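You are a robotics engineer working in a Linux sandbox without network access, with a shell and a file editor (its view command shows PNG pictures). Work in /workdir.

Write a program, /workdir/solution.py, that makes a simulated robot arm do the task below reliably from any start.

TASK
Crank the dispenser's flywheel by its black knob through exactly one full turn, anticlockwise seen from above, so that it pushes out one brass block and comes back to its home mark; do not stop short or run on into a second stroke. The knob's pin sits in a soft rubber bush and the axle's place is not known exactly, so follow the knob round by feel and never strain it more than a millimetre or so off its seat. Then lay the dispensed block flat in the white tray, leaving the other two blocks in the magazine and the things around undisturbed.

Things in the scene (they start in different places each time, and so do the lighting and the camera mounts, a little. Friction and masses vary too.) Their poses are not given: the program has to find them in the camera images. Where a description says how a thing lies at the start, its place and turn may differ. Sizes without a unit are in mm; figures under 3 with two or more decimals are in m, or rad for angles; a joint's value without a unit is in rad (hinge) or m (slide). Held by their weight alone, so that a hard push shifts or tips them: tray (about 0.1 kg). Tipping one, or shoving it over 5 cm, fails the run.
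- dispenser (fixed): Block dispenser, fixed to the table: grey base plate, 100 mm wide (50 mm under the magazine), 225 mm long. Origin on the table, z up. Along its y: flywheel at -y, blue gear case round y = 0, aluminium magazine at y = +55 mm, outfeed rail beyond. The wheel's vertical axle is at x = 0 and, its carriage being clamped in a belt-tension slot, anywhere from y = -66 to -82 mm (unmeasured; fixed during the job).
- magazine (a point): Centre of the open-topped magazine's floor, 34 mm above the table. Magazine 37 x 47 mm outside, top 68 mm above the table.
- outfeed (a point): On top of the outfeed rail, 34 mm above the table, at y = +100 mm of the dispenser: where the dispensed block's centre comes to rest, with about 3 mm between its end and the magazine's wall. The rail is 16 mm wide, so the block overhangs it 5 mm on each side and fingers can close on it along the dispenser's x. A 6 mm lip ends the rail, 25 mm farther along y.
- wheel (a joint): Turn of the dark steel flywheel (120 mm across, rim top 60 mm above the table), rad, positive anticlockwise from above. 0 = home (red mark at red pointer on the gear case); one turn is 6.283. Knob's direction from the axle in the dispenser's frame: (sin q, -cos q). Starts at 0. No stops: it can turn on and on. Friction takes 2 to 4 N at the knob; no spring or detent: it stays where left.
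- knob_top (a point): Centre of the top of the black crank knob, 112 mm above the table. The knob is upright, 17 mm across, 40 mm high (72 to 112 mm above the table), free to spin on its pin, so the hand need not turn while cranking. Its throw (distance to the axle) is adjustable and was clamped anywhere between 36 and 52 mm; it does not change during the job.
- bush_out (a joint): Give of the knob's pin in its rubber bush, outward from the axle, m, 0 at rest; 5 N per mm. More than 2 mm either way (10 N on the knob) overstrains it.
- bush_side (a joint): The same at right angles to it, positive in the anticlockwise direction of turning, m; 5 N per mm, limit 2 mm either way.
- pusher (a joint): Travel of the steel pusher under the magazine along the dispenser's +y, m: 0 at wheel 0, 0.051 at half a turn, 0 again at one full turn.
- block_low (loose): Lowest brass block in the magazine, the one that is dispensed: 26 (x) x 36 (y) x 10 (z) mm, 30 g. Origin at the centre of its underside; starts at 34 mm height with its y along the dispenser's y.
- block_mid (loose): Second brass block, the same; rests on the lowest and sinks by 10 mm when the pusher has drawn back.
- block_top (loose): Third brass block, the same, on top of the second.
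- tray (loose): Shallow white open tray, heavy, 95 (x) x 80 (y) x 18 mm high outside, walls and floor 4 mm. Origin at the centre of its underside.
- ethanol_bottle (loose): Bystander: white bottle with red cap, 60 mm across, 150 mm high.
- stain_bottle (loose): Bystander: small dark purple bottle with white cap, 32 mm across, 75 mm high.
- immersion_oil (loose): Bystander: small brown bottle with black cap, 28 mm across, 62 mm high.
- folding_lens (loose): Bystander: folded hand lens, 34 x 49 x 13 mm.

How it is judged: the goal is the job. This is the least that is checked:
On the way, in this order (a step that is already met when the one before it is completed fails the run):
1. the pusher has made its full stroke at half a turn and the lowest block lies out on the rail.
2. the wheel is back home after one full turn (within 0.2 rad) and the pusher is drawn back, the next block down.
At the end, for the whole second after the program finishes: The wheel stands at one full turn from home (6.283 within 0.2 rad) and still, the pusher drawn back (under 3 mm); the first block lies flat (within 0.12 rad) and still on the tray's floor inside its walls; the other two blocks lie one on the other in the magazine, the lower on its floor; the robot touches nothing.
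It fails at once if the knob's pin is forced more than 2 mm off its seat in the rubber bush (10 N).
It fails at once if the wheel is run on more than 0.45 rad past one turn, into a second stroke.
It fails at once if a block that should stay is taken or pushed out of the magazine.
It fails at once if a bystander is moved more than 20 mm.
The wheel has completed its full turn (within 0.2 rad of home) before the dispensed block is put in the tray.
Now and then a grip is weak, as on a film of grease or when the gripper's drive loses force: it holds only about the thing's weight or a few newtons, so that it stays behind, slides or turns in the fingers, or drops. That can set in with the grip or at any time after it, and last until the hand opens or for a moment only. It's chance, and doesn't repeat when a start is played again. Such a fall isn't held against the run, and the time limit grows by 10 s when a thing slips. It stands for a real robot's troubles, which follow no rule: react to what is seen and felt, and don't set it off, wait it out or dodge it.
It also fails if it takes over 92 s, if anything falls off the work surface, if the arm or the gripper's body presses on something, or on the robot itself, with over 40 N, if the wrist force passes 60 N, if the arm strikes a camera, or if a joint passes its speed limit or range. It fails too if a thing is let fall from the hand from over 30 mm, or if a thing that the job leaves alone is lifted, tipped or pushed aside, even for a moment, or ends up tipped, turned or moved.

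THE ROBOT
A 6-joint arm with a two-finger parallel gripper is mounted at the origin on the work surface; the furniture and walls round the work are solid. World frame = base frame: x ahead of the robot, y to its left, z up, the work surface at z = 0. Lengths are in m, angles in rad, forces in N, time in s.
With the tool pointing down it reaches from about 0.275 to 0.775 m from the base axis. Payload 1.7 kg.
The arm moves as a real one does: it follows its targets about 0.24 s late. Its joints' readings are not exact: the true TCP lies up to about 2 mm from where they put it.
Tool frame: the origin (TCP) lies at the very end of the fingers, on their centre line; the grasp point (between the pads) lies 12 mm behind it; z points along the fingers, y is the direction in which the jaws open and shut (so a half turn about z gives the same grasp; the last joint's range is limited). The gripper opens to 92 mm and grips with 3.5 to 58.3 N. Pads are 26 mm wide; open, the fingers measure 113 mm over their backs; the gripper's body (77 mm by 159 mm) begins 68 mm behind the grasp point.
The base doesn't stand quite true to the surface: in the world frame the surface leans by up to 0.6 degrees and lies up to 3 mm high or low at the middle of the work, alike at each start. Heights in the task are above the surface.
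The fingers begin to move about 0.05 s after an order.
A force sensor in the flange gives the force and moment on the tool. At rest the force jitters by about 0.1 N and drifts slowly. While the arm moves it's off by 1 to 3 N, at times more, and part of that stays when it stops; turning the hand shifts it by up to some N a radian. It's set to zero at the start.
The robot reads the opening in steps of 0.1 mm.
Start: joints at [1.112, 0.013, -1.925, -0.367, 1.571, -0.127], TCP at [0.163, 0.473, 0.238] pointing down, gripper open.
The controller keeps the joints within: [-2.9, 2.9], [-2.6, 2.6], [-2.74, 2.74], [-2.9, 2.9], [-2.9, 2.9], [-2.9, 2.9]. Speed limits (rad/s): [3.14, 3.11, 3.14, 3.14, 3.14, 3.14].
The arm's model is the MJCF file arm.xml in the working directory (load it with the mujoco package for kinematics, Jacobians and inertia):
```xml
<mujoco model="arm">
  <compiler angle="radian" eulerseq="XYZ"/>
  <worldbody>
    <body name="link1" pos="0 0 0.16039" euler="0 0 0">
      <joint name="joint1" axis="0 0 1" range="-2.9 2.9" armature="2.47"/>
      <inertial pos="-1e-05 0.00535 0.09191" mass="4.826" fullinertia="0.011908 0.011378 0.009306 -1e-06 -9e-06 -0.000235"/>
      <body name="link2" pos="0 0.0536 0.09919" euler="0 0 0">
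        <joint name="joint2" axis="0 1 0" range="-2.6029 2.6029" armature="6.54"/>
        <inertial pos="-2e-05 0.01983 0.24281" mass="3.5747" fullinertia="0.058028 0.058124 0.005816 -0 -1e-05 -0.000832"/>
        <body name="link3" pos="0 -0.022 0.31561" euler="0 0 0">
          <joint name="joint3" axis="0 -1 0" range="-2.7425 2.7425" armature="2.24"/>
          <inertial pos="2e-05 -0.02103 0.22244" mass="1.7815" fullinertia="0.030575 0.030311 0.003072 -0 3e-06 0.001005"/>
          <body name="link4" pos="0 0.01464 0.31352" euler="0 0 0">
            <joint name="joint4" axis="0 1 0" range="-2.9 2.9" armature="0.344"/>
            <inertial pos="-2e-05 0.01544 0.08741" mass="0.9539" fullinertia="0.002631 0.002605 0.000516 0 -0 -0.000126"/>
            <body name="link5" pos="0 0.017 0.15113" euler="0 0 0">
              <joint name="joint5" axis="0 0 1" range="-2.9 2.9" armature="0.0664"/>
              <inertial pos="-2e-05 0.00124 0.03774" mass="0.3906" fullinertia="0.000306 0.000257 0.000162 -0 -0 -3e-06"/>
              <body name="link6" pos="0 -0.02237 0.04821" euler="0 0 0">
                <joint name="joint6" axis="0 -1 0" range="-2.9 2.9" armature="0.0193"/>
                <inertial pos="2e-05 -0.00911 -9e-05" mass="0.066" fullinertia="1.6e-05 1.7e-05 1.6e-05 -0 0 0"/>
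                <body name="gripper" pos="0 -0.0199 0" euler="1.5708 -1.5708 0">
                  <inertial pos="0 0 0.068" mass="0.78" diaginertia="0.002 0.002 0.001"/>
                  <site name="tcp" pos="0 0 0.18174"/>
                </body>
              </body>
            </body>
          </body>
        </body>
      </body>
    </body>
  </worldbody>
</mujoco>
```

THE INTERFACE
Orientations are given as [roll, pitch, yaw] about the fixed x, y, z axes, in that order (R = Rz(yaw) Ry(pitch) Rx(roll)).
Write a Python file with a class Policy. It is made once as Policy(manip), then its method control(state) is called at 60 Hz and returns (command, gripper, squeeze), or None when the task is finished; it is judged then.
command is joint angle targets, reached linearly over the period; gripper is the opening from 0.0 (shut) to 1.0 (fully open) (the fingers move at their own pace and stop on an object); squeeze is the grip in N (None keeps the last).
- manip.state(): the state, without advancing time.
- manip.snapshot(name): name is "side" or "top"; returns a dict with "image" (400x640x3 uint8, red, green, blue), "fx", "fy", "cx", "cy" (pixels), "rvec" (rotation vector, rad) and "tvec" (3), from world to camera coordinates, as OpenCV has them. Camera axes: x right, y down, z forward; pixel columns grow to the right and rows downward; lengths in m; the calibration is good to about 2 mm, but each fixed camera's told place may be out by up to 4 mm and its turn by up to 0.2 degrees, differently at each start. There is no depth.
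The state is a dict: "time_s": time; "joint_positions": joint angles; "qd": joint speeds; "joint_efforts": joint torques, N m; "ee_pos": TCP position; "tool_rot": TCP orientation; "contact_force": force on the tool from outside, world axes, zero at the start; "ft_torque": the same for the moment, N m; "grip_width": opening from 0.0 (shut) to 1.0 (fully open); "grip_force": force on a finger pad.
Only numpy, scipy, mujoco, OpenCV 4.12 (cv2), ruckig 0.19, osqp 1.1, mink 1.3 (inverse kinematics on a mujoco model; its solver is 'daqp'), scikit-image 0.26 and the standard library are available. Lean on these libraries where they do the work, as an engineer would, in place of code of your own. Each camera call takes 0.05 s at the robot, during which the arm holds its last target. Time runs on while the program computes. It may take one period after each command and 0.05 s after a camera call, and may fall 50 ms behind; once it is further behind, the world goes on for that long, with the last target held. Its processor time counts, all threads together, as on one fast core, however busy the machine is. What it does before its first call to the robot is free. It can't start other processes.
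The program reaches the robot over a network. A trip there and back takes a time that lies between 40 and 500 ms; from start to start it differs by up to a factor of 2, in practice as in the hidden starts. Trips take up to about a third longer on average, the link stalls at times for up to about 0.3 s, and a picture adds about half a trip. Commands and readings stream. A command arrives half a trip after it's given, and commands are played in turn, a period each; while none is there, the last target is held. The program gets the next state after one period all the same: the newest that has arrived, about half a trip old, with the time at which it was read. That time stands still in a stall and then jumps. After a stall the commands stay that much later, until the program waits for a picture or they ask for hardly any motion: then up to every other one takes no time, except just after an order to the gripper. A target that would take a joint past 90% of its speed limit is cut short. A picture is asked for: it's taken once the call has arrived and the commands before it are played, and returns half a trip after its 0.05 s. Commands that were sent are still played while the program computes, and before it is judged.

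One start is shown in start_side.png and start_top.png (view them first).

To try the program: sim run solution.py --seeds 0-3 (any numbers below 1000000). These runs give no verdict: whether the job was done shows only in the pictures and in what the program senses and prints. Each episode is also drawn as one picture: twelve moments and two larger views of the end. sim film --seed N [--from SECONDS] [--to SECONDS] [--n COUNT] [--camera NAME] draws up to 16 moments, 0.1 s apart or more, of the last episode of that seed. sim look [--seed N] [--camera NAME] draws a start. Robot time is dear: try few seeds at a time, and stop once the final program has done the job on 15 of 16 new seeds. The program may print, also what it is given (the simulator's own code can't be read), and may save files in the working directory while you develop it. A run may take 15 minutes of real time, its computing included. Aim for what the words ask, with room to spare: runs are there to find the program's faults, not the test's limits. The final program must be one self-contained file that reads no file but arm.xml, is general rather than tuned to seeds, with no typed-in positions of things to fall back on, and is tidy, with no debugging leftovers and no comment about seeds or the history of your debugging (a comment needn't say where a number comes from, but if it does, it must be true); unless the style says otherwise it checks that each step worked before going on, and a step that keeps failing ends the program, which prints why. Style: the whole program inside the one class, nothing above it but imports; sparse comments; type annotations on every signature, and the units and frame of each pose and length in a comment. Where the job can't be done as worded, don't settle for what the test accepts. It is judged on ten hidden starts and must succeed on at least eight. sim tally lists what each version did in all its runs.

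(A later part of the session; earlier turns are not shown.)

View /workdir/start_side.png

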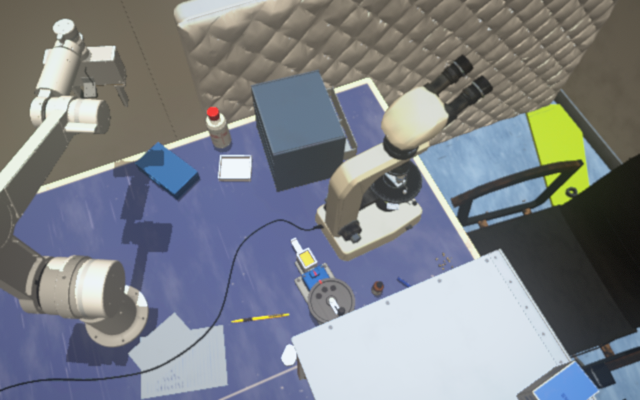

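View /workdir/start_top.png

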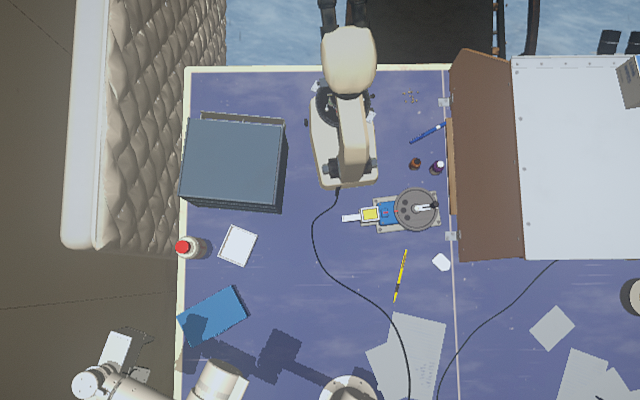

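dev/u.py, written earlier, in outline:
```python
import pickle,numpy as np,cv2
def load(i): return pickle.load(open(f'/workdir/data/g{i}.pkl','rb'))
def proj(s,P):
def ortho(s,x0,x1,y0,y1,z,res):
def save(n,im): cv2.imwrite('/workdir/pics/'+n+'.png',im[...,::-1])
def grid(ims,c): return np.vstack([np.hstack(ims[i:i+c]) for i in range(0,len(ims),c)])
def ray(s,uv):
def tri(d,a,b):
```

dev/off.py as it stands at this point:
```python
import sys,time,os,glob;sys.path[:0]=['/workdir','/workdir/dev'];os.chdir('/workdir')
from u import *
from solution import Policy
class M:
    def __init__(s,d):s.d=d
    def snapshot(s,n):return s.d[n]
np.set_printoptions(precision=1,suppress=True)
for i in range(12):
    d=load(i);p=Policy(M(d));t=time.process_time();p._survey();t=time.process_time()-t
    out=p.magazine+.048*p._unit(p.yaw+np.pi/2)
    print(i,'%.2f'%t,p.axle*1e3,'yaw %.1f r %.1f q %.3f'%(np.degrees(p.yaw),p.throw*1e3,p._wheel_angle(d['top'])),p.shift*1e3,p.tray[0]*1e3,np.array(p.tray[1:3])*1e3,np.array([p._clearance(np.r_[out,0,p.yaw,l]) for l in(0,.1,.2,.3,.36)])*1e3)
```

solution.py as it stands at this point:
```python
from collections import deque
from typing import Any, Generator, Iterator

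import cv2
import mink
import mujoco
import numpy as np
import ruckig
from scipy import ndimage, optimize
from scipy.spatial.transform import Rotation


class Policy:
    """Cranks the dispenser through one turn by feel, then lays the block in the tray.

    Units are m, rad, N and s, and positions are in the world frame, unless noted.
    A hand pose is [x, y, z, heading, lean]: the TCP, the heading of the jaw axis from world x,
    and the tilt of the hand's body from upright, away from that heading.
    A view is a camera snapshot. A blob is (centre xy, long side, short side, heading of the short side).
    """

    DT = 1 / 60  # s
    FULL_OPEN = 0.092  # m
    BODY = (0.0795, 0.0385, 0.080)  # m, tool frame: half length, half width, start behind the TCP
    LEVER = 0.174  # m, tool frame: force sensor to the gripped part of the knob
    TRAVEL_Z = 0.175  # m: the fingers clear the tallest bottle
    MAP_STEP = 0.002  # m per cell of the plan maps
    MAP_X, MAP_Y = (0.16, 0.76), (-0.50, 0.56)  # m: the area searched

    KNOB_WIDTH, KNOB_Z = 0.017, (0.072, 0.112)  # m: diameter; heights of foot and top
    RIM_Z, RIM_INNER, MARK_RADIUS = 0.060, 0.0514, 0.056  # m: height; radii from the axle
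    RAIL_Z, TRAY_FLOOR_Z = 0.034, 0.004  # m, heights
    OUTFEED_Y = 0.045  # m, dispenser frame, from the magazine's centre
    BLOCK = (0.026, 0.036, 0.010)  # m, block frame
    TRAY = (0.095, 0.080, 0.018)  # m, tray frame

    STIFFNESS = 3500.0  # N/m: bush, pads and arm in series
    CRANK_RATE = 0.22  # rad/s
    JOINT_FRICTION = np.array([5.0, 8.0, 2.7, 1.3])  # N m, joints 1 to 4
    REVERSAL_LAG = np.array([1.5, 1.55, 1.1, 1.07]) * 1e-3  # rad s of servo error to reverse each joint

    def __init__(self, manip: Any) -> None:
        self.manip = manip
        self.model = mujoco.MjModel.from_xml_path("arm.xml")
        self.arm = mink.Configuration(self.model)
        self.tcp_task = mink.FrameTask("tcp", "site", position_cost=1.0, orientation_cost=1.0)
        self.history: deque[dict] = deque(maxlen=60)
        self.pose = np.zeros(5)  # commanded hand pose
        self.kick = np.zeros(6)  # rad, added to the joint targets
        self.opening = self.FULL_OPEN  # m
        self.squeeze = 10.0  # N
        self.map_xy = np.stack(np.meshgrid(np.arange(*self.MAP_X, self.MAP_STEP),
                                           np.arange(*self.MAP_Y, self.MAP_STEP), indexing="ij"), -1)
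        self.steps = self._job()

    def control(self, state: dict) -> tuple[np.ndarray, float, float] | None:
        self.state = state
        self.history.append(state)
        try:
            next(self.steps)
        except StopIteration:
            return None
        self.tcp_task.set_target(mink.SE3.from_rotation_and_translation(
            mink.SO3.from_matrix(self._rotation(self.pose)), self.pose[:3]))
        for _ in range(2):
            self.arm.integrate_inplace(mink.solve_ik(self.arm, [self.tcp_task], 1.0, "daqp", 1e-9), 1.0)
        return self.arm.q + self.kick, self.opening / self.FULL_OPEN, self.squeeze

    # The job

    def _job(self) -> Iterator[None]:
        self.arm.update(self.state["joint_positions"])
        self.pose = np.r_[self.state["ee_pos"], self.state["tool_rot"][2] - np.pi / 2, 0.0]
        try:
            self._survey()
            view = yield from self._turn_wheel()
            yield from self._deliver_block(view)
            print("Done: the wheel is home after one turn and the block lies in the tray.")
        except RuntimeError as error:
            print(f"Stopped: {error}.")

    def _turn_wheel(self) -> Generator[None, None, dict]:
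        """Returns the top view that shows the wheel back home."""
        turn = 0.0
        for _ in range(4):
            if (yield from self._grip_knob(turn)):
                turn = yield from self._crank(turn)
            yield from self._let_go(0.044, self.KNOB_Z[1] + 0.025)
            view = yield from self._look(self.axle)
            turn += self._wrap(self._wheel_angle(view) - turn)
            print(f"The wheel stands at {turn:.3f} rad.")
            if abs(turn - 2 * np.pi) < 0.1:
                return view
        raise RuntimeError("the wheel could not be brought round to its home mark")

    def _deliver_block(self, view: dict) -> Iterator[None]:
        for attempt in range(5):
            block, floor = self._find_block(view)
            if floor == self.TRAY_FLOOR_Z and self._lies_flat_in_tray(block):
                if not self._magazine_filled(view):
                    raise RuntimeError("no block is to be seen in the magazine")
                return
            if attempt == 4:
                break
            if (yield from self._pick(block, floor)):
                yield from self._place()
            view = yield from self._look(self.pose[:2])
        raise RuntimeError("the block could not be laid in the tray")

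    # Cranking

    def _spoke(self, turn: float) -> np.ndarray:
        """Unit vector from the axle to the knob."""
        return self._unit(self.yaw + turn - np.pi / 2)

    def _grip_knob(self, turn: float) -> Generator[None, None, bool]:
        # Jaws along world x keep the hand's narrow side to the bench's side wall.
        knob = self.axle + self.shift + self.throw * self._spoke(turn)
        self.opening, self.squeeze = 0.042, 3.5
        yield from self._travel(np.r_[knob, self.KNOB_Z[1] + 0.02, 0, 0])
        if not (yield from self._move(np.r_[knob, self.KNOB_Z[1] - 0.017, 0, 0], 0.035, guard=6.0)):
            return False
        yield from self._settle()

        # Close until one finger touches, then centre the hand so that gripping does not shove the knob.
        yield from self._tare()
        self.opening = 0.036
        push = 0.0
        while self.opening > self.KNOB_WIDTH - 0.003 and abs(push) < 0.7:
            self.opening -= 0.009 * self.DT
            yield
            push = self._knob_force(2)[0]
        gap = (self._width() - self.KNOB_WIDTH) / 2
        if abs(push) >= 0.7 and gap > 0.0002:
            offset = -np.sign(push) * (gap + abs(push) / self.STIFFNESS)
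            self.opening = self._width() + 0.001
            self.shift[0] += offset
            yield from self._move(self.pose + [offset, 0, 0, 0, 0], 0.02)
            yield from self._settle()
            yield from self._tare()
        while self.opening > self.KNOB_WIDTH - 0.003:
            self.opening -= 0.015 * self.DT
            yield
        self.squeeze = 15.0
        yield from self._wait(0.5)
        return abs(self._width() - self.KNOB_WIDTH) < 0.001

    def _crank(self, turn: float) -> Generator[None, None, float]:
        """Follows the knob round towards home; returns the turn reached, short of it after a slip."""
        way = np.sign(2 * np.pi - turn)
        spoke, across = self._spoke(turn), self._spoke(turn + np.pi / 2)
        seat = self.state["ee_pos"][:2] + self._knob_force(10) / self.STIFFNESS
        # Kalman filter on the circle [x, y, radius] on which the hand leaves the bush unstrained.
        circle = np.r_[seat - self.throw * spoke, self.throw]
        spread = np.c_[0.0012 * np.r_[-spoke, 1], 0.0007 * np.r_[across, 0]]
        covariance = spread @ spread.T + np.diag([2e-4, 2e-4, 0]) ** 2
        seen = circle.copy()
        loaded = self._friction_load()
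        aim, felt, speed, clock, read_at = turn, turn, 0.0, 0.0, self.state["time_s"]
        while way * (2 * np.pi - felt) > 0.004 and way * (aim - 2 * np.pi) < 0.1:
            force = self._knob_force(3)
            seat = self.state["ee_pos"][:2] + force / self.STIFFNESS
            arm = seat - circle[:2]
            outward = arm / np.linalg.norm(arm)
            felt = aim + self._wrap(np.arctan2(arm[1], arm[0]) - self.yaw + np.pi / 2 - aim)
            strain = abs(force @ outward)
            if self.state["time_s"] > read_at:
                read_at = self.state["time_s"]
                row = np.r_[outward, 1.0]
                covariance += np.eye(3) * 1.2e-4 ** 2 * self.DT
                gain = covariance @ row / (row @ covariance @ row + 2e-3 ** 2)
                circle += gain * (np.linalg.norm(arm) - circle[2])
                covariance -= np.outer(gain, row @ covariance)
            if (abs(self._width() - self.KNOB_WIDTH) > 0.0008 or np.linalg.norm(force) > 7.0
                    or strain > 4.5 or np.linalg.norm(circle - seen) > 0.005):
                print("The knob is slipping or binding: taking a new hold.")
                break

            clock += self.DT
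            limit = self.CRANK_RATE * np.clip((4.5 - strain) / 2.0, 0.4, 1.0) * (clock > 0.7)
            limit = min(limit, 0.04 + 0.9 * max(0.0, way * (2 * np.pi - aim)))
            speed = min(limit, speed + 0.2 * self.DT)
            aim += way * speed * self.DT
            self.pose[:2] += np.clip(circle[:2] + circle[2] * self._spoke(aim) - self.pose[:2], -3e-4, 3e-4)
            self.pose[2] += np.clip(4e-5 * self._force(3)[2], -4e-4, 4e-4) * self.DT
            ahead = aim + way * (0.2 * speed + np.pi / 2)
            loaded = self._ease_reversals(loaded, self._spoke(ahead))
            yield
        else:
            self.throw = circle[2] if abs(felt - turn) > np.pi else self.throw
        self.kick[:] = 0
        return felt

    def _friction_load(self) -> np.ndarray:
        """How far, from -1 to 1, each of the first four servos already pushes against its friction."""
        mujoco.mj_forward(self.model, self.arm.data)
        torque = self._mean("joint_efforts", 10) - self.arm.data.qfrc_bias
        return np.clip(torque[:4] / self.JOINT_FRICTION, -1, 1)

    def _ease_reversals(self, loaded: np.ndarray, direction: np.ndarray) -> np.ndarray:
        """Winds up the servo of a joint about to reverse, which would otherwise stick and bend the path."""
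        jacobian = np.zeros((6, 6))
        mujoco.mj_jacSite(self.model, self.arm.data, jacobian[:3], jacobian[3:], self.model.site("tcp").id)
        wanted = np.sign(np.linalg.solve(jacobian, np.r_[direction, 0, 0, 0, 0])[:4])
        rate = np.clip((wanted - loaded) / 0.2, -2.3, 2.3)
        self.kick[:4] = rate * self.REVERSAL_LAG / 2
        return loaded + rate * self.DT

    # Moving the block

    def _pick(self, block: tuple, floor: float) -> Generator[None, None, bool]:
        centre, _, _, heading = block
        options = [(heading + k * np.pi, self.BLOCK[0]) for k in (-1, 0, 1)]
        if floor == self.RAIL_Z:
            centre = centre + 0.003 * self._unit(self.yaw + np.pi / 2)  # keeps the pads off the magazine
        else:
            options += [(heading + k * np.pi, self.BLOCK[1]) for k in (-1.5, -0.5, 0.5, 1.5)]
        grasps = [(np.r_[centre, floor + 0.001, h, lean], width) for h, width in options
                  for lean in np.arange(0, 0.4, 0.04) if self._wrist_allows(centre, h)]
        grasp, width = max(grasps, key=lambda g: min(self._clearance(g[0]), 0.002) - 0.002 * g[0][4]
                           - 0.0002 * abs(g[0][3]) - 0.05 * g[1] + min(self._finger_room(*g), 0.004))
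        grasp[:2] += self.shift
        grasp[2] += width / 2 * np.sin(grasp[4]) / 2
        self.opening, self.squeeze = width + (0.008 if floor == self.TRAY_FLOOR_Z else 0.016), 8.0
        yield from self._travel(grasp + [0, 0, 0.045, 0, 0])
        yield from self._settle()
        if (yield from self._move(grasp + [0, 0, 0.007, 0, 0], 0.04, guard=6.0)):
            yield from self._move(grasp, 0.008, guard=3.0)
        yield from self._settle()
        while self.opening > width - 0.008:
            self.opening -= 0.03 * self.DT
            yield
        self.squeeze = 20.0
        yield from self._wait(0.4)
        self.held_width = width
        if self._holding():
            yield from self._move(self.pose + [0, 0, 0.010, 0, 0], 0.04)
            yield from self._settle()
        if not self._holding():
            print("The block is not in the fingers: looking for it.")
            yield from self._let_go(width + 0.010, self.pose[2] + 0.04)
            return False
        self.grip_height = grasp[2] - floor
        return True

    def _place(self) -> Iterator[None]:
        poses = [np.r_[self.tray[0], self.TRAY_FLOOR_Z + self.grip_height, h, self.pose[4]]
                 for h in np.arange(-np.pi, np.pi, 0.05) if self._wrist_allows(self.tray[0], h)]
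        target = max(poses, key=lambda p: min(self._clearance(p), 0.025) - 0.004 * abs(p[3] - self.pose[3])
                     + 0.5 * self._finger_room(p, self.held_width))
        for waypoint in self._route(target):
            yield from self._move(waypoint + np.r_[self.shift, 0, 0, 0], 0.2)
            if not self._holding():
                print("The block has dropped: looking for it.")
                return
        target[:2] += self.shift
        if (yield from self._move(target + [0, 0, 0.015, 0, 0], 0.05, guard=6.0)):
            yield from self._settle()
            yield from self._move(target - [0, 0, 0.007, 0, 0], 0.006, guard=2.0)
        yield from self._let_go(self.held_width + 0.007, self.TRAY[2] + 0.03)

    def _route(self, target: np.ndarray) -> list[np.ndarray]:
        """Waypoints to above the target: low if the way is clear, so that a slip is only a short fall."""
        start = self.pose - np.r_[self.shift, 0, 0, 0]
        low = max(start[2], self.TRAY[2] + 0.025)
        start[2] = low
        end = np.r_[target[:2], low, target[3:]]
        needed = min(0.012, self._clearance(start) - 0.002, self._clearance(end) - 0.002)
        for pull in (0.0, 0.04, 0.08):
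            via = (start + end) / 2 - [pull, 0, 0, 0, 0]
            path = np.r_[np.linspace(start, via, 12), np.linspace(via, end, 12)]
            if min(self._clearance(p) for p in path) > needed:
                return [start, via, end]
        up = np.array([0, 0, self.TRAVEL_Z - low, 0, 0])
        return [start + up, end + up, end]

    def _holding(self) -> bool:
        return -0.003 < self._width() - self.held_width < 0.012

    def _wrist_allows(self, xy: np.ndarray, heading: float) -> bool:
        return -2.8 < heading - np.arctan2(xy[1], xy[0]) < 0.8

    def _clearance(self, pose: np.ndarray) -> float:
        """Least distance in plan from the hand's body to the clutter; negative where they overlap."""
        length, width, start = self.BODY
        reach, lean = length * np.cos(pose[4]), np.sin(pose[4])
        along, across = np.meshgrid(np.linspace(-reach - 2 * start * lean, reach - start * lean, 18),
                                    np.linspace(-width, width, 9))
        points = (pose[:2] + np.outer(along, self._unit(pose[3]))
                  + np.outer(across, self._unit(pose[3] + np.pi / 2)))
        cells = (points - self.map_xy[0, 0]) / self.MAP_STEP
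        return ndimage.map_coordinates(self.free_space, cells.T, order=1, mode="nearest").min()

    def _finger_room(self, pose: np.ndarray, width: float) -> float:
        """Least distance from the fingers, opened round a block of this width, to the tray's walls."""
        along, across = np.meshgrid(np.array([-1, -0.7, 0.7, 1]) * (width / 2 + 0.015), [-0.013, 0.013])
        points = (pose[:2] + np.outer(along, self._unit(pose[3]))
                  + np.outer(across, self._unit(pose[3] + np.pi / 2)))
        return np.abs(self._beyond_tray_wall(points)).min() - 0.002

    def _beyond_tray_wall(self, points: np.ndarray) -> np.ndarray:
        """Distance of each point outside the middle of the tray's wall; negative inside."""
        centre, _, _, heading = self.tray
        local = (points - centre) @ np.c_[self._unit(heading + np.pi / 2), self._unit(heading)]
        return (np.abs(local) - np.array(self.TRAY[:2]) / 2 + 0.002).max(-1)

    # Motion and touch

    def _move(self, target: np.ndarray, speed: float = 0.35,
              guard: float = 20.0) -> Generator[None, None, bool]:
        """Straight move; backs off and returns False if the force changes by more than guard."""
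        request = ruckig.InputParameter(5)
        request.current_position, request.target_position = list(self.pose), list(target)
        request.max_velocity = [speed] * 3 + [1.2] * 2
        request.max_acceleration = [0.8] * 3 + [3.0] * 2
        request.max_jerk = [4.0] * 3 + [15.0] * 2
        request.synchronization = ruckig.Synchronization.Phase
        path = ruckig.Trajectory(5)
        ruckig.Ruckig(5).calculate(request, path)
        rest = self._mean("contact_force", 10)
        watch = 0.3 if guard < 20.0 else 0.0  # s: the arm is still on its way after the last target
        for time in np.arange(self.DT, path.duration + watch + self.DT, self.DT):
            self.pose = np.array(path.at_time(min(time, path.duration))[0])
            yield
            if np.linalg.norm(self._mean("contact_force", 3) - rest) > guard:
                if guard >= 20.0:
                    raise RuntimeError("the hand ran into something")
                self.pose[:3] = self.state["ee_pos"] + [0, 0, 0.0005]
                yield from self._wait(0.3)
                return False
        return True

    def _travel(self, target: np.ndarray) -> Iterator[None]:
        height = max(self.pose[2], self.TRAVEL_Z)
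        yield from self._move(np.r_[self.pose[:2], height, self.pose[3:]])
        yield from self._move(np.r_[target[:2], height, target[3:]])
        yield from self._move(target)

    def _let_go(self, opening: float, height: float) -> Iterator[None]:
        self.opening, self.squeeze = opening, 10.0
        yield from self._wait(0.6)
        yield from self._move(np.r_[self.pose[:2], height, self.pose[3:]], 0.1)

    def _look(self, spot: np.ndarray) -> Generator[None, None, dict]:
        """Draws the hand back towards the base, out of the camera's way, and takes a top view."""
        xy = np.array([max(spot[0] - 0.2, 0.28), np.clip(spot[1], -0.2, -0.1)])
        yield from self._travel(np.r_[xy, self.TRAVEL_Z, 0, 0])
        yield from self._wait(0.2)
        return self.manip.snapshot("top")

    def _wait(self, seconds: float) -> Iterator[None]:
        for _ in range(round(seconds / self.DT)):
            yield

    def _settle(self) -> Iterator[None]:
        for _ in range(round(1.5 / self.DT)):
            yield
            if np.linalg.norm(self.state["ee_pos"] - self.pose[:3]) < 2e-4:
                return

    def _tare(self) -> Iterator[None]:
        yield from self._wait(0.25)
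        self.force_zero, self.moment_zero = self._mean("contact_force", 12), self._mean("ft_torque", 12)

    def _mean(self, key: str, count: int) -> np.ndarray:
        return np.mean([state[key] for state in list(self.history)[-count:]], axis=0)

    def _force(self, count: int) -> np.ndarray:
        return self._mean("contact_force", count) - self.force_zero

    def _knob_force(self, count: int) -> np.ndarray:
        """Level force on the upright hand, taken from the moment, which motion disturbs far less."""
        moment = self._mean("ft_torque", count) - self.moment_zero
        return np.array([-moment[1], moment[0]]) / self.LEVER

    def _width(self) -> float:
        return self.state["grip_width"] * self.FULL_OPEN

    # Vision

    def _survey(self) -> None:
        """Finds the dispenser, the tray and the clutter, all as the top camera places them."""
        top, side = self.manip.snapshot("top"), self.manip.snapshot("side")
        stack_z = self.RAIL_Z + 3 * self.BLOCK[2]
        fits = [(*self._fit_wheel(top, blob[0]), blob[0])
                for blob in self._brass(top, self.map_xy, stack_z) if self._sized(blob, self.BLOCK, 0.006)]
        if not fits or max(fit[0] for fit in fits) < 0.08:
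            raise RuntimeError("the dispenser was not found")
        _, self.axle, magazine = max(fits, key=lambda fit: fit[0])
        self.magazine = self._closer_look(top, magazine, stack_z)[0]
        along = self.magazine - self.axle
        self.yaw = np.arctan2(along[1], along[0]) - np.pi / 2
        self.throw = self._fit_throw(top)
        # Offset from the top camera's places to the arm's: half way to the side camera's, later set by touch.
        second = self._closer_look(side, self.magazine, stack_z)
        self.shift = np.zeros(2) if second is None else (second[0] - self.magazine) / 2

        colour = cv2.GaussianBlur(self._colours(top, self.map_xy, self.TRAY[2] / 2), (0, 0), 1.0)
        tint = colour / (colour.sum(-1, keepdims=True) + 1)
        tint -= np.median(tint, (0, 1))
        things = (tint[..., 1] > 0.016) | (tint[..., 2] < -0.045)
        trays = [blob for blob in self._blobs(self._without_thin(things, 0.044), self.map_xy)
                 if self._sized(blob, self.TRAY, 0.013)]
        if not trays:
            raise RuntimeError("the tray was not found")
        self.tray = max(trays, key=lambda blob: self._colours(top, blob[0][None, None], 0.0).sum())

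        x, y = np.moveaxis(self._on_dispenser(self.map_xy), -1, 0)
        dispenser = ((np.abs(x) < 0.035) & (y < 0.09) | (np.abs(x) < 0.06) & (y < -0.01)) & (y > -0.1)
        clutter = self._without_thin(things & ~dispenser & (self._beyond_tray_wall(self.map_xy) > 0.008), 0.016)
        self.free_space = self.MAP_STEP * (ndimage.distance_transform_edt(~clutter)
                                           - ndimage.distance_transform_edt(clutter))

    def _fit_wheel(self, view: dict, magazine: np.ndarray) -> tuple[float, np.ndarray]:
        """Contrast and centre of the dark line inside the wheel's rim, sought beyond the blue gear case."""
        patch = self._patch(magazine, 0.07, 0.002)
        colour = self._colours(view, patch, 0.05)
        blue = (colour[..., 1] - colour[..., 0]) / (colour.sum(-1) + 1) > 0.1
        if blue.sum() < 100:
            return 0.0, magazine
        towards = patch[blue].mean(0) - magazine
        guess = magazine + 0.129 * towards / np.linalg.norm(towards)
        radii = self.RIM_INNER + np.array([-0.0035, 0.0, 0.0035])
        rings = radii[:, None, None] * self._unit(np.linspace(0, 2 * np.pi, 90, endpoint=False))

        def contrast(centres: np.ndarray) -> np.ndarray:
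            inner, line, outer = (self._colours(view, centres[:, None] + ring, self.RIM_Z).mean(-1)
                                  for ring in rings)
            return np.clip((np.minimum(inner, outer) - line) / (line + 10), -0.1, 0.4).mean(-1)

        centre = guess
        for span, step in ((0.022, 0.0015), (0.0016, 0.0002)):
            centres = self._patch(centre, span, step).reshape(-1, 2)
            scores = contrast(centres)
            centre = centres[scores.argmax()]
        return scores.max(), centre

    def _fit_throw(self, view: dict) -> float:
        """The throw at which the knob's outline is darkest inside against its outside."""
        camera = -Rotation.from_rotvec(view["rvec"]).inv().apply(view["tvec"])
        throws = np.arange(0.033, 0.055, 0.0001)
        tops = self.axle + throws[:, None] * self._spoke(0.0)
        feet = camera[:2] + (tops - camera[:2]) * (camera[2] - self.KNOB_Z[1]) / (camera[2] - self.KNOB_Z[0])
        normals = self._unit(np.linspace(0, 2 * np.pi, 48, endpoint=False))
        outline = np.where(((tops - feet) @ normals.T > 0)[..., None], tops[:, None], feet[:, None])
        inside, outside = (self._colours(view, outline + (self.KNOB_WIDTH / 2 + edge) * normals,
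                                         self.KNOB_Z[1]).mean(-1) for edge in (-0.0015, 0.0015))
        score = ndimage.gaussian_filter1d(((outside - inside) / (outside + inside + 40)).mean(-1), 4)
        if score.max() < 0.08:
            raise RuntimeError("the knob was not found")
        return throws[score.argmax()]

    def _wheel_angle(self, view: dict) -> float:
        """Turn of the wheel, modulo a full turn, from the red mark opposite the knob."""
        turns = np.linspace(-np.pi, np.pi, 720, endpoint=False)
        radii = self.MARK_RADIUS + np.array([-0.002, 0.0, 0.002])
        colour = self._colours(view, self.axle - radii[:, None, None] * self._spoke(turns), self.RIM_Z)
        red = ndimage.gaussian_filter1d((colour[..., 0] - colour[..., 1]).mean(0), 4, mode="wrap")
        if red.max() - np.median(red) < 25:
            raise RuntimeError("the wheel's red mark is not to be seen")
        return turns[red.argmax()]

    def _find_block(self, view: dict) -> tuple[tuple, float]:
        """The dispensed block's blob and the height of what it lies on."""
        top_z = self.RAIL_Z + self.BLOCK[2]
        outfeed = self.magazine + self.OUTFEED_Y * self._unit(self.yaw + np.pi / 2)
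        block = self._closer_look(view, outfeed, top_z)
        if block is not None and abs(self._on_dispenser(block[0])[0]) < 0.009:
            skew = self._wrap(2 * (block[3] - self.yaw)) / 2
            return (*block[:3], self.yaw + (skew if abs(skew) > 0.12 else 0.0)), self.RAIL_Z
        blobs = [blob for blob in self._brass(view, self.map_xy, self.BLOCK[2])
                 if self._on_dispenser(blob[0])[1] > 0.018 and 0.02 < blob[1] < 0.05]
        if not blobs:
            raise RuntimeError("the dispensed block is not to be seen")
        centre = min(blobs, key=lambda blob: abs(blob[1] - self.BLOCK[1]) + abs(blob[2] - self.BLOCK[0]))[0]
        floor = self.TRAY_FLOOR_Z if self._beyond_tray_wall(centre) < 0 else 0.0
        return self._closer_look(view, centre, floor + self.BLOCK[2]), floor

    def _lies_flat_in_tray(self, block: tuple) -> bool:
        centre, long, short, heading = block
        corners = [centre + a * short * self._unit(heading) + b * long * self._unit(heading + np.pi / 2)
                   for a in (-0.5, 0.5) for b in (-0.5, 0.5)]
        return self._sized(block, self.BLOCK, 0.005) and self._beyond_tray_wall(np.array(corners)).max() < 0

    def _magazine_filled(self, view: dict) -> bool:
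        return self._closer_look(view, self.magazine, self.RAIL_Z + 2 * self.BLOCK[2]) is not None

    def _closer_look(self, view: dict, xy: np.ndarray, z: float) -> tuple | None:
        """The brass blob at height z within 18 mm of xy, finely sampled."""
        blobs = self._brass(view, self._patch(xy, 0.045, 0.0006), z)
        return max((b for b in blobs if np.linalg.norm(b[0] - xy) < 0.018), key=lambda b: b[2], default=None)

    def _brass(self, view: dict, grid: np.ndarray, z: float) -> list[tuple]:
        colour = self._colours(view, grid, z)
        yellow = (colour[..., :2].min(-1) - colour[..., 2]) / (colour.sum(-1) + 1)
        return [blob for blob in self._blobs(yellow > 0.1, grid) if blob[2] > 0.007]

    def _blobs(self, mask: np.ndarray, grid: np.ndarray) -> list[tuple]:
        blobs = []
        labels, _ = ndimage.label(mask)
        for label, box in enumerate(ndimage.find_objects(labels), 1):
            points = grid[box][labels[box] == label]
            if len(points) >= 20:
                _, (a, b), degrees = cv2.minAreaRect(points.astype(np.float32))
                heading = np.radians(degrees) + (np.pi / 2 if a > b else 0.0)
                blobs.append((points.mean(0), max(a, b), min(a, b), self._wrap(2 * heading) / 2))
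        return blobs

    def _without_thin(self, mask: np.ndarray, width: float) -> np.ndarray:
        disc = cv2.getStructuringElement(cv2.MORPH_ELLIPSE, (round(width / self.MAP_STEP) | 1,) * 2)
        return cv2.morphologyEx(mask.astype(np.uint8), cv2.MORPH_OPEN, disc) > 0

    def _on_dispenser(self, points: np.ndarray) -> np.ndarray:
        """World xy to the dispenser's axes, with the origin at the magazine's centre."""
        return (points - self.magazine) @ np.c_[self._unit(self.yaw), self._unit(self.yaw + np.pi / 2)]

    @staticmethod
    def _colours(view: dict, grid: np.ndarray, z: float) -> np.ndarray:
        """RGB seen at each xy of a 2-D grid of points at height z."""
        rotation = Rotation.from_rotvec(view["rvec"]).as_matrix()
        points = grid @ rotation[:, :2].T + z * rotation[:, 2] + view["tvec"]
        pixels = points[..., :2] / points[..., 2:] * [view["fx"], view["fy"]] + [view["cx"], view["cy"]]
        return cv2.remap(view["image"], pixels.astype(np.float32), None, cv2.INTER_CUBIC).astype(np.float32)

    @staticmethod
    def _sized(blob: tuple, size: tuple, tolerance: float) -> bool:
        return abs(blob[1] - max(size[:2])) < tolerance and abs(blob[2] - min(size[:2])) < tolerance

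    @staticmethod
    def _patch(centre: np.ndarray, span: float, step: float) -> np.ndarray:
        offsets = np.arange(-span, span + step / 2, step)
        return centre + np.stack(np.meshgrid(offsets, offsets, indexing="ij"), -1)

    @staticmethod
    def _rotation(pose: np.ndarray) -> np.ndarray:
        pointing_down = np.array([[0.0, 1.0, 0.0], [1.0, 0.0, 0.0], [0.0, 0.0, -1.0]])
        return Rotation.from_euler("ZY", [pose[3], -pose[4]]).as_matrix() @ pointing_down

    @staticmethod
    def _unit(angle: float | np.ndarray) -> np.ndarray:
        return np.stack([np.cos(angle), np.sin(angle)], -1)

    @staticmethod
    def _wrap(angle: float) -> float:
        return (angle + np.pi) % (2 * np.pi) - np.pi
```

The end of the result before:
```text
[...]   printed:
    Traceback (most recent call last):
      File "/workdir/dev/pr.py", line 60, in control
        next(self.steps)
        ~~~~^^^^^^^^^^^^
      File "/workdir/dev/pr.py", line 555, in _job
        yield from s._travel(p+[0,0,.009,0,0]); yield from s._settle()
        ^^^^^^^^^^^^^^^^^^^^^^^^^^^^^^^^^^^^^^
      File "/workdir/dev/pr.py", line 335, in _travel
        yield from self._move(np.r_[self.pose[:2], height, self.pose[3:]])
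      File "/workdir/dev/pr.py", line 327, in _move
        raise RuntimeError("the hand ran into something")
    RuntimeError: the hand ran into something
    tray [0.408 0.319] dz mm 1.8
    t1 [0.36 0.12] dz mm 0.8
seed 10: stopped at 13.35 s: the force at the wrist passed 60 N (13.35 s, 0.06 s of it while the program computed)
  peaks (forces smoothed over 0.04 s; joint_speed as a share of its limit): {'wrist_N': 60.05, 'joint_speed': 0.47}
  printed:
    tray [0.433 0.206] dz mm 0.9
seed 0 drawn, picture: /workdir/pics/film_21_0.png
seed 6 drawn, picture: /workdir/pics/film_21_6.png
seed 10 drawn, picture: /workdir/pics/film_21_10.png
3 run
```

```bash
cd /workdir; cat > dev/th.py <<'E'
import sys,time,os,glob;sys.path[:0]=['/workdir','/workdir/dev'];os.chdir('/workdir')
from u import *
from solution import Policy
from scipy import ndimage
from scipy.spatial.transform import Rotation
class M:
    def __init__(s,d):s.d=d
    def snapshot(s,n):return s.d[n]
P=[];ims=[]
for i in range(12):
    d=load(i);self=Policy(M(d));self._survey();view=d['top']
    camera = -Rotation.from_rotvec(view["rvec"]).inv().apply(view["tvec"])
    throws = np.arange(0.030, 0.060, 0.0001)
    tops = self.axle + throws[:, None] * self._spoke(0.0)
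    feet = camera[:2] + (tops - camera[:2]) * (camera[2] - self.KNOB_Z[1]) / (camera[2] - self.KNOB_Z[0])
    normals = self._unit(np.linspace(0, 2 * np.pi, 48, endpoint=False))
    outline = np.where(((tops - feet) @ normals.T > 0)[..., None], tops[:, None], feet[:, None])
    I,O=(self._colours(view, outline + (self.KNOB_WIDTH / 2 + edge) * normals,self.KNOB_Z[1]) for edge in (-0.0015, 0.0015))
    a=((O.mean(-1)-I.mean(-1))/(O.mean(-1)+I.mean(-1)+40)).mean(-1)
    o,n=O.max(-1),I.max(-1)
    b=((o-n)/(o+n+40)).mean(-1)
    c=(np.clip(o,25,100)-np.clip(n,25,100)).mean(-1)/100
    e=np.sqrt(np.clip((o-n)/(o+n+40),0,1)).mean(-1)/2
    S=ndimage.gaussian_filter1d(np.c_[a,b,c,e],4,axis=0);P.append((str(i),S));print(i,(throws[S.argmax(0)]*1e3).round(1))
    k=S[:,2].argmax();g=self._patch(tops[k],.025,.000125);im=np.clip(self._colours(view,g,.112)*1.8,0,255).astype(np.uint8)
    cv2.polylines(im,[((outline[k]+.0085*normals-g[0,0])/.000125)[:,::-1].astype(np.int32)],True,(0,255,0));ims.append(im)
plot('a',throws*1e3,P,W=900,H=110);save('b',grid(ims,4))
E
python dev/th.py
```

View /workdir/pics/a.png

View /workdir/pics/b.png

```text
0 [36.2 36.2 35.3 36.5]
1 [47.1 47.1 47.  47.4]
2 [36.5 36.5 36.9 36.4]
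3 [46.7 46.6 45.4 46.5]
4 [41.5 41.5 41.4 41.5]
5 [47.9 44.1 43.4 44.4]
6 [45.6 45.5 44.9 45.6]
7 [38.3 38.3 38.1 38.5]
8 [52.5 50.1 49.6 49.9]
9 [39.4 39.4 38.9 39.5]
10 [38.9 39.  38.5 39.2]
11 [55.2 51.4 50.2 51.9]
```

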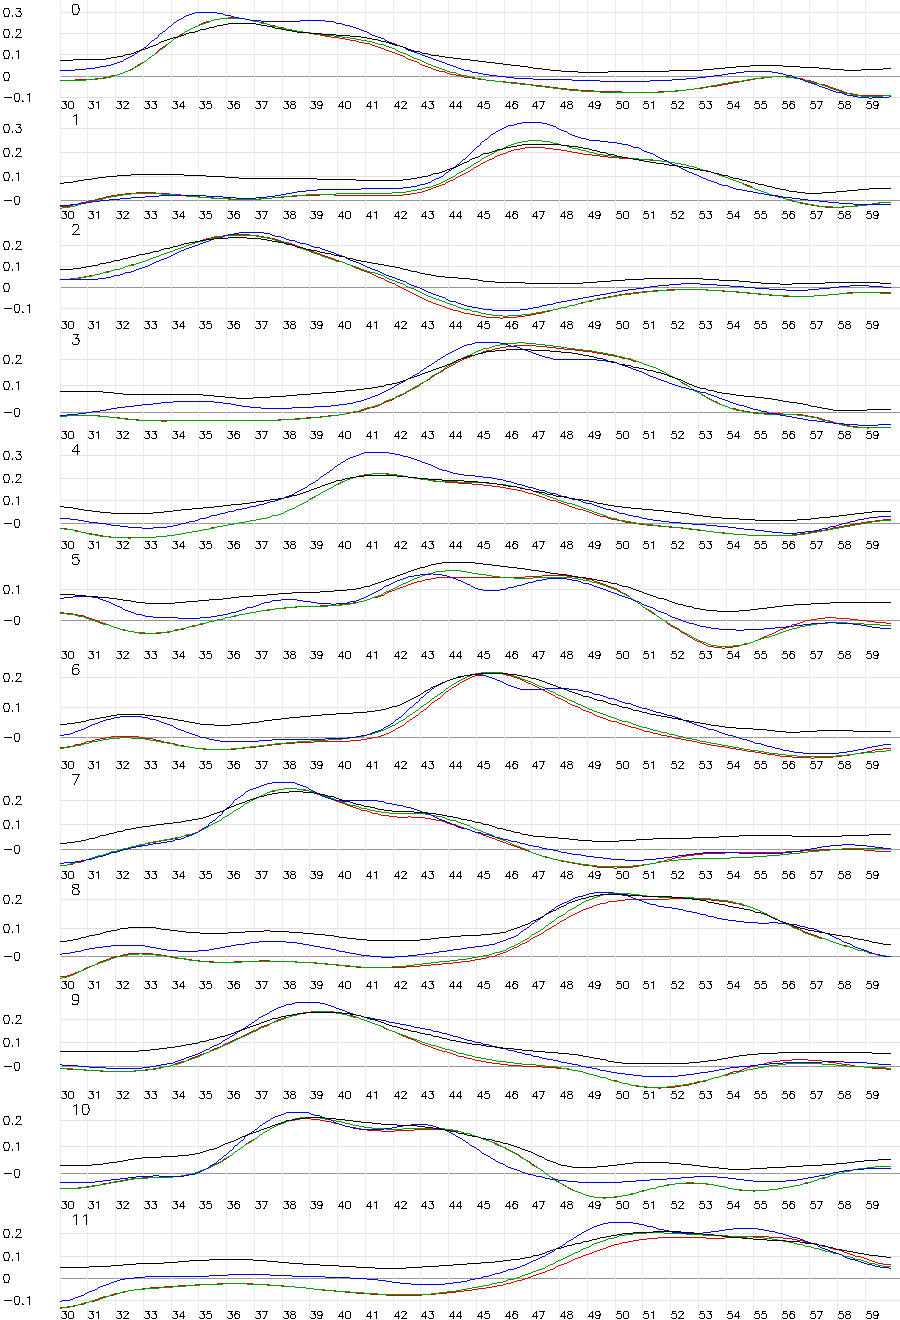

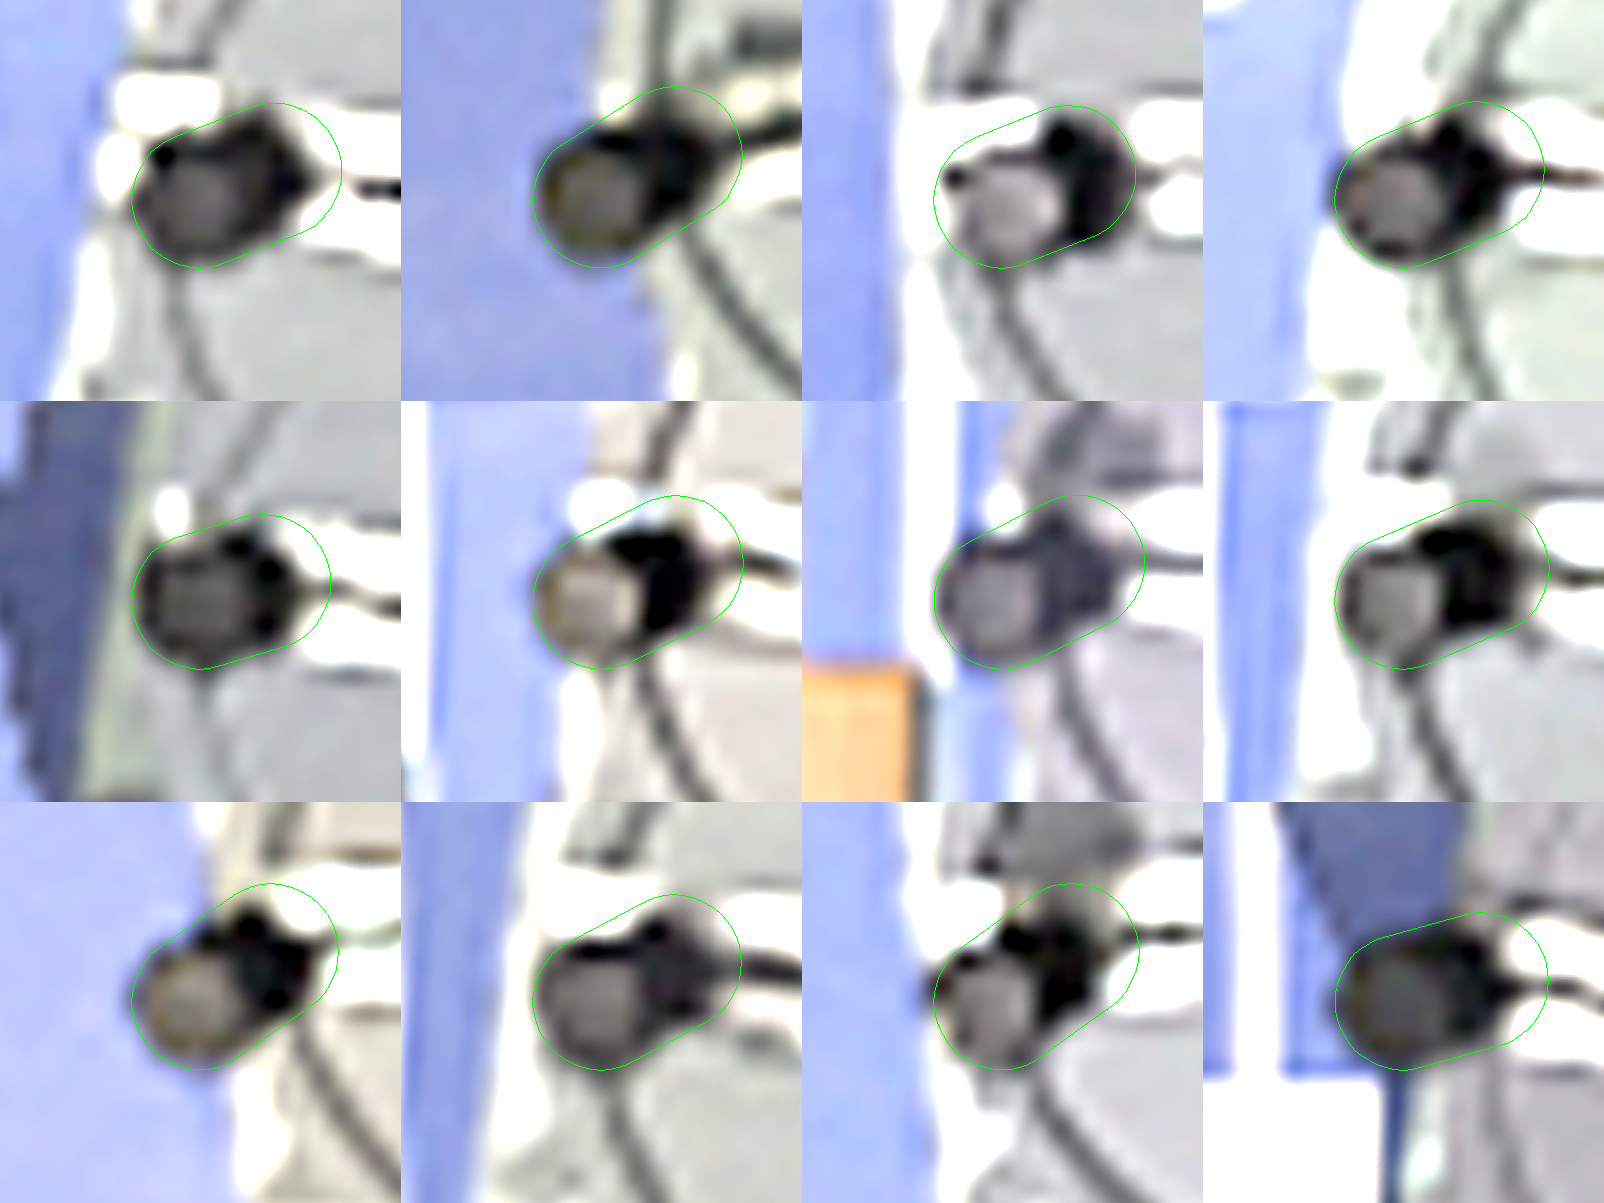

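```bash
cd /workdir; python - <<'E'
s=open('solution.py').read()
def rep(a,b):
    global s
    assert s.count(a)==1,(a,s.count(a)); s=s.replace(a,b)
rep('''    A hand pose is''','''    Heights (z) are above the work surface, which leans a little in the world frame.
    A hand pose is''')
rep('''    KNOB_WIDTH, KNOB_Z = 0.017, (0.072, 0.112)  # m: diameter; heights of foot and top
''','''    SURFACE = np.array([-0.007, 0.0075, 0.0025])  # its world z per m of x, per m of y, and at the base

    KNOB_WIDTH, KNOB_Z = 0.017, (0.083, 0.112)  # m: diameter; heights between which it shows dark
''')
rep("the area searched\n\n","the area searched\n")
rep('''mink.SO3.from_matrix(self._rotation(self.pose)), self.pose[:3]))''','''mink.SO3.from_matrix(self._rotation(self.pose)),
            self.pose[:3] + [0, 0, self._surface(self.pose[:2])]))''')
rep('np.r_[self.state["ee_pos"], self.state["tool_rot"]','np.r_[self._tcp(), self.state["tool_rot"]')
rep('self.pose[:3] = self.state["ee_pos"] + [0, 0, 0.0005]','self.pose[:3] = self._tcp() + [0, 0, 0.0005]')
rep('np.linalg.norm(self.state["ee_pos"] - self.pose[:3])','np.linalg.norm(self._tcp() - self.pose[:3])')
s=s.replace('self.state["ee_pos"][:2]','self._tcp()[:2]')
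rep('''    def _width(self)''','''    def _tcp(self) -> np.ndarray:
        position = self.state["ee_pos"]
        return position - [0, 0, self._surface(position[:2])]

    def _surface(self, xy: np.ndarray) -> np.ndarray:
        return xy @ self.SURFACE[:2] + self.SURFACE[2]

    def _width(self)''')
rep('''    @staticmethod
    def _colours(view: dict,''','''    def _colours(self, view: dict,''')
rep('''points = grid @ rotation[:, :2].T + z * rotation[:, 2] + view["tvec"]''','''points = np.dstack([grid, z + self._surface(grid)]) @ rotation.T + view["tvec"]''')
rep("self.KNOB_Z[1]).mean(-1) for edge in (-0.0015, 0.0015))","self.KNOB_Z[1]).max(-1) for edge in (-0.0018, 0.0012))")
rep("offset = -np.sign(push)","offset = np.sign(push)")
# preload before lift-off
rep('''    def _ease_reversals(self, loaded: np.ndarray, direction: np.ndarray)''','''    def _ease_reversals(self, loaded: np.ndarray, direction: np.ndarray)''')
rep("np.r_[direction, 0, 0, 0, 0]","np.r_[direction, 0, 0, 0]")
rep("self._ease_reversals(loaded, self._spoke(ahead))","self._ease_reversals(loaded, np.r_[self._spoke(ahead), 0])")
rep('''        yield from self._wait(0.6)
        yield from self._move(np.r_[self.pose[:2], height, self.pose[3:]], 0.1)
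''','''        yield from self._wait(0.3)
        yield from self._lift_off(height)

    def _lift_off(self, height: float) -> Iterator[None]:
        """Rises with the servos wound up first: left to break loose one by one, they make the hand dip."""
        loaded = self._friction_load()
        for _ in range(round(0.9 / self.DT)):
            loaded = self._ease_reversals(loaded, np.array([0.0, 0.0, 1.0]))
            yield
        self.kick[:] = 0
        yield from self._move(np.r_[self.pose[:2], height, self.pose[3:]], 0.08)
''')
rep('''        yield from self._wait(0.4)
        self.held_width = width
        if self._holding():
            yield from self._move(self.pose + [0, 0, 0.010, 0, 0], 0.04)
            yield from self._settle()
''','''        yield from self._wait(0.3)
        self.held_width = width
        if self._holding():
            yield from self._lift_off(self.pose[2] + 0.010)
            yield from self._wait(0.4)
''')
rep("        grasp[2] += width / 2 * np.sin(grasp[4]) / 2\n","")
rep("min(self._clearance(g[0]), 0.002)","min(self._clearance(g[0]), -0.002)")
rep("self.grip_height, h, self.pose[4]]","self.grip_height, h, 0]")
rep('''            via = (start + end) / 2 - [pull, 0, 0, 0, 0]
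''','''            via = np.r_[(start + end)[:4] / 2 - [pull, 0, 0, 0], start[4]]
''')
open('solution.py','w').write(s)
E
python dev/off.py | cut -c1-60
cat > dev/cs.py <<'E'
import sys,os;sys.path[:0]=['/workdir','/workdir/dev'];os.chdir('/workdir')
import numpy as np,io,contextlib
from solution import Policy
def run(r=.044,dr=0,dq=0,ft=3.5,dy=0.,weak=None,delay=8,q0=0.,log=None):
    p=Policy(None);p.yaw=0.1;p.throw=r+dr;p.shift=np.zeros(2);p.squeeze=15.
    p._friction_load=lambda:np.zeros(4);p._ease_reversals=lambda l,d:l
    p.force_zero=p.moment_zero=np.zeros(3);rng=np.random.default_rng(0)
    c=np.array([.48,-.2]);q=q0+dq;k=3200.;h=c+r*p._spoke(q)-[0,dy];p.pose=np.r_[h,.095,0,0];cm=[h.copy()]*(delay+7);h1=h.copy()
    g=p._crank(q0);peak=np.zeros(2);F=np.zeros(2);end=None;tw=None;w=.0169
    for i in range(60*70):
        t=i/60
        st=dict(time_s=t,ee_pos=np.r_[h,.095],contact_force=np.r_[F,0],ft_torque=np.r_[F[1]*.174,-F[0]*.174,-dy*F[0]]+rng.normal(0,.005,3),grip_width=w/.092,grip_force=15.)
        p.state=st;p.history.append(st)
        if end is None:
            try: next(g)
            except StopIteration as e: end=i;ret=e.value
        elif i>end+delay+4: break
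        cm.append(p.pose[:2].copy());h1+=(cm.pop(0)-h1)/4;h+=(h1-h)/4
        if weak and tw is None and q>=weak[0]: tw=t
        cap=weak[1] if tw is not None and t<tw+weak[2] else 25
        for _ in range(8):
            u,v=p._spoke(q),p._spoke(q+np.pi/2);F=k*(c+r*u-h-[0,dy])
            if abs(F[1])>cap: dy+=np.sign(F[1])*(abs(F[1])-cap)/k;F[1]=np.sign(F[1])*cap
            T=F@v
            if abs(T)>ft: q-=np.sign(T)*(abs(T)-ft)/k/r
        if abs(dy)>.013: w=2*np.sqrt(max(.0085**2-(abs(dy)-.013)**2,.007**2))
        peak=np.maximum(peak,[abs(F@u),np.linalg.norm(F)])
    return 't %.0f q %.2f ret %.2f rad %.1f F %.1f dy %.1f r %.1f'%(t,q,ret,*peak,dy*1e3,(p.throw-r)*1e3)
def R(**k):
    with contextlib.redirect_stdout(io.StringIO()) as o: s=run(**k)
    print(k,s,'SLIP' if o.getvalue() else '')
if __name__=='__main__':
  for k in [{},dict(dr=.002),dict(dr=-.002),dict(dr=.004),dict(dr=-.004),dict(dq=.04),dict(dq=-.04,dr=.002,delay=25),dict(q0=1.6,dq=.02,dr=.001)]: R(**k)
  for q in (0,1.2,1.6,2.2):
    for cap in (.5,2.5):
      for dur in (.5,99): R(weak=(q,cap,dur))
E
python dev/cs.py
```

```text
0 0.11 [ 471.5 -187.5] yaw -11.3 r 36.4 q 0.000 [-2.9  1.1] 
1 0.11 [ 524.9 -183.3] yaw 10.1 r 47.5 q 0.000 [ 2.  -3.7] [
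2 0.11 [ 457.2 -174.5] yaw 1.8 r 36.3 q 0.000 [0.5 0.6] [424
3 0.11 [ 480.3 -185.4] yaw -10.1 r 47.0 q 0.000 [ 1.6 -1.2] 
4 0.11 [ 416.2 -158.9] yaw -9.6 r 42.1 q 0.000 [0.1 2.3] [43
5 0.10 [ 483.8 -198.3] yaw -5.3 r 45.3 q -0.009 [0.1 0.5] [3
6 0.10 [ 492.3 -217.3] yaw -3.0 r 45.9 q 0.000 [1.1 2.2] [40
7 0.10 [ 488.7 -201.2] yaw -6.3 r 39.0 q 0.000 [-1.8  0.7] [
8 0.11 [ 525.3 -166.7] yaw 6.4 r 50.8 q 0.000 [ 0.6 -2.2] [4
9 0.11 [ 505.7 -198.6] yaw -8.4 r 39.7 q -0.009 [-0.8  1.9] 
10 0.10 [ 527.1 -186.5] yaw 6.0 r 40.7 q 0.000 [-4.3  1.1] [
11 0.11 [ 421.8 -200.3] yaw -11.0 r 51.4 q 0.000 [4.1 1.3] [
{} t 32 q 6.29 ret 6.28 rad 0.1 F 3.5 dy 0.0 r -0.0 
{'dr': 0.002} t 32 q 6.29 ret 6.28 rad 0.9 F 3.6 dy 0.0 r -0.0 
{'dr': -0.002} t 32 q 6.29 ret 6.28 rad 1.0 F 3.7 dy 0.0 r 0.0 
{'dr': 0.004} t 11 q 2.08 ret 2.02 rad 1.8 F 3.9 dy 0.0 r 4.0 SLIP
{'dr': -0.004} t 11 q 2.01 ret 1.98 rad 2.0 F 4.0 dy 0.0 r -4.0 SLIP
{'dq': 0.04} t 32 q 6.29 ret 6.28 rad 1.3 F 3.7 dy 0.0 r 0.0 
{'dq': -0.04, 'dr': 0.002, 'delay': 25} t 32 q 6.30 ret 6.28 rad 1.5 F 3.8 dy 0.0 r -0.0 
{'q0': 1.6, 'dq': 0.02, 'dr': 0.001} t 25 q 6.29 ret 6.28 rad 0.9 F 3.6 dy 0.0 r -0.0 
{'weak': (0, 0.5, 0.5)} t 32 q 6.29 ret 6.28 rad 0.1 F 3.5 dy 0.0 r -0.0 
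{'weak': (0, 0.5, 99)} t 7 q 0.74 ret 0.95 rad 3.2 F 4.7 dy -6.9 r 0.0 SLIP
{'weak': (0, 2.5, 0.5)} t 32 q 6.29 ret 6.28 rad 0.1 F 3.5 dy 0.0 r -0.0 
{'weak': (0, 2.5, 99)} t 9 q 1.08 ret 1.53 rad 2.2 F 4.1 dy -17.5 r 0.0 SLIP
{'weak': (1.2, 0.5, 0.5)} t 29 q 5.63 ret 5.57 rad 4.7 F 5.8 dy -5.6 r 0.0 SLIP
{'weak': (1.2, 0.5, 99)} t 9 q 1.20 ret 1.60 rad 3.4 F 3.7 dy -17.5 r 0.0 SLIP
{'weak': (1.2, 2.5, 0.5)} t 33 q 6.29 ret 6.28 rad 4.3 F 5.5 dy -5.0 r -0.2 
{'weak': (1.2, 2.5, 99)} t 10 q 1.20 ret 1.61 rad 3.1 F 4.6 dy -17.5 r 0.0 SLIP
{'weak': (1.6, 0.5, 0.5)} t 28 q 5.51 ret 5.44 rad 4.3 F 5.5 dy -5.7 r 0.0 SLIP
{'weak': (1.6, 0.5, 99)} t 10 q 1.60 ret 1.75 rad 6.3 F 6.4 dy -9.2 r 0.0 SLIP
{'weak': (1.6, 2.5, 0.5)} t 33 q 6.29 ret 6.28 rad 4.1 F 5.4 dy -5.1 r -0.2 
{'weak': (1.6, 2.5, 99)} t 10 q 1.60 ret 1.75 rad 6.7 F 7.5 dy -9.2 r 0.0 SLIP
{'weak': (2.2, 0.5, 0.5)} t 32 q 6.29 ret 6.28 rad 3.7 F 5.1 dy -1.6 r -0.1 
{'weak': (2.2, 0.5, 99)} t 22 q 4.00 ret 4.10 rad 4.2 F 5.4 dy 4.2 r 0.0 SLIP
{'weak': (2.2, 2.5, 0.5)} t 32 q 6.29 ret 6.28 rad 0.7 F 3.6 dy -0.3 r -0.0 
{'weak': (2.2, 2.5, 99)} t 24 q 4.27 ret 4.66 rad 2.6 F 4.4 dy 17.5 r 0.0 SLIP
```

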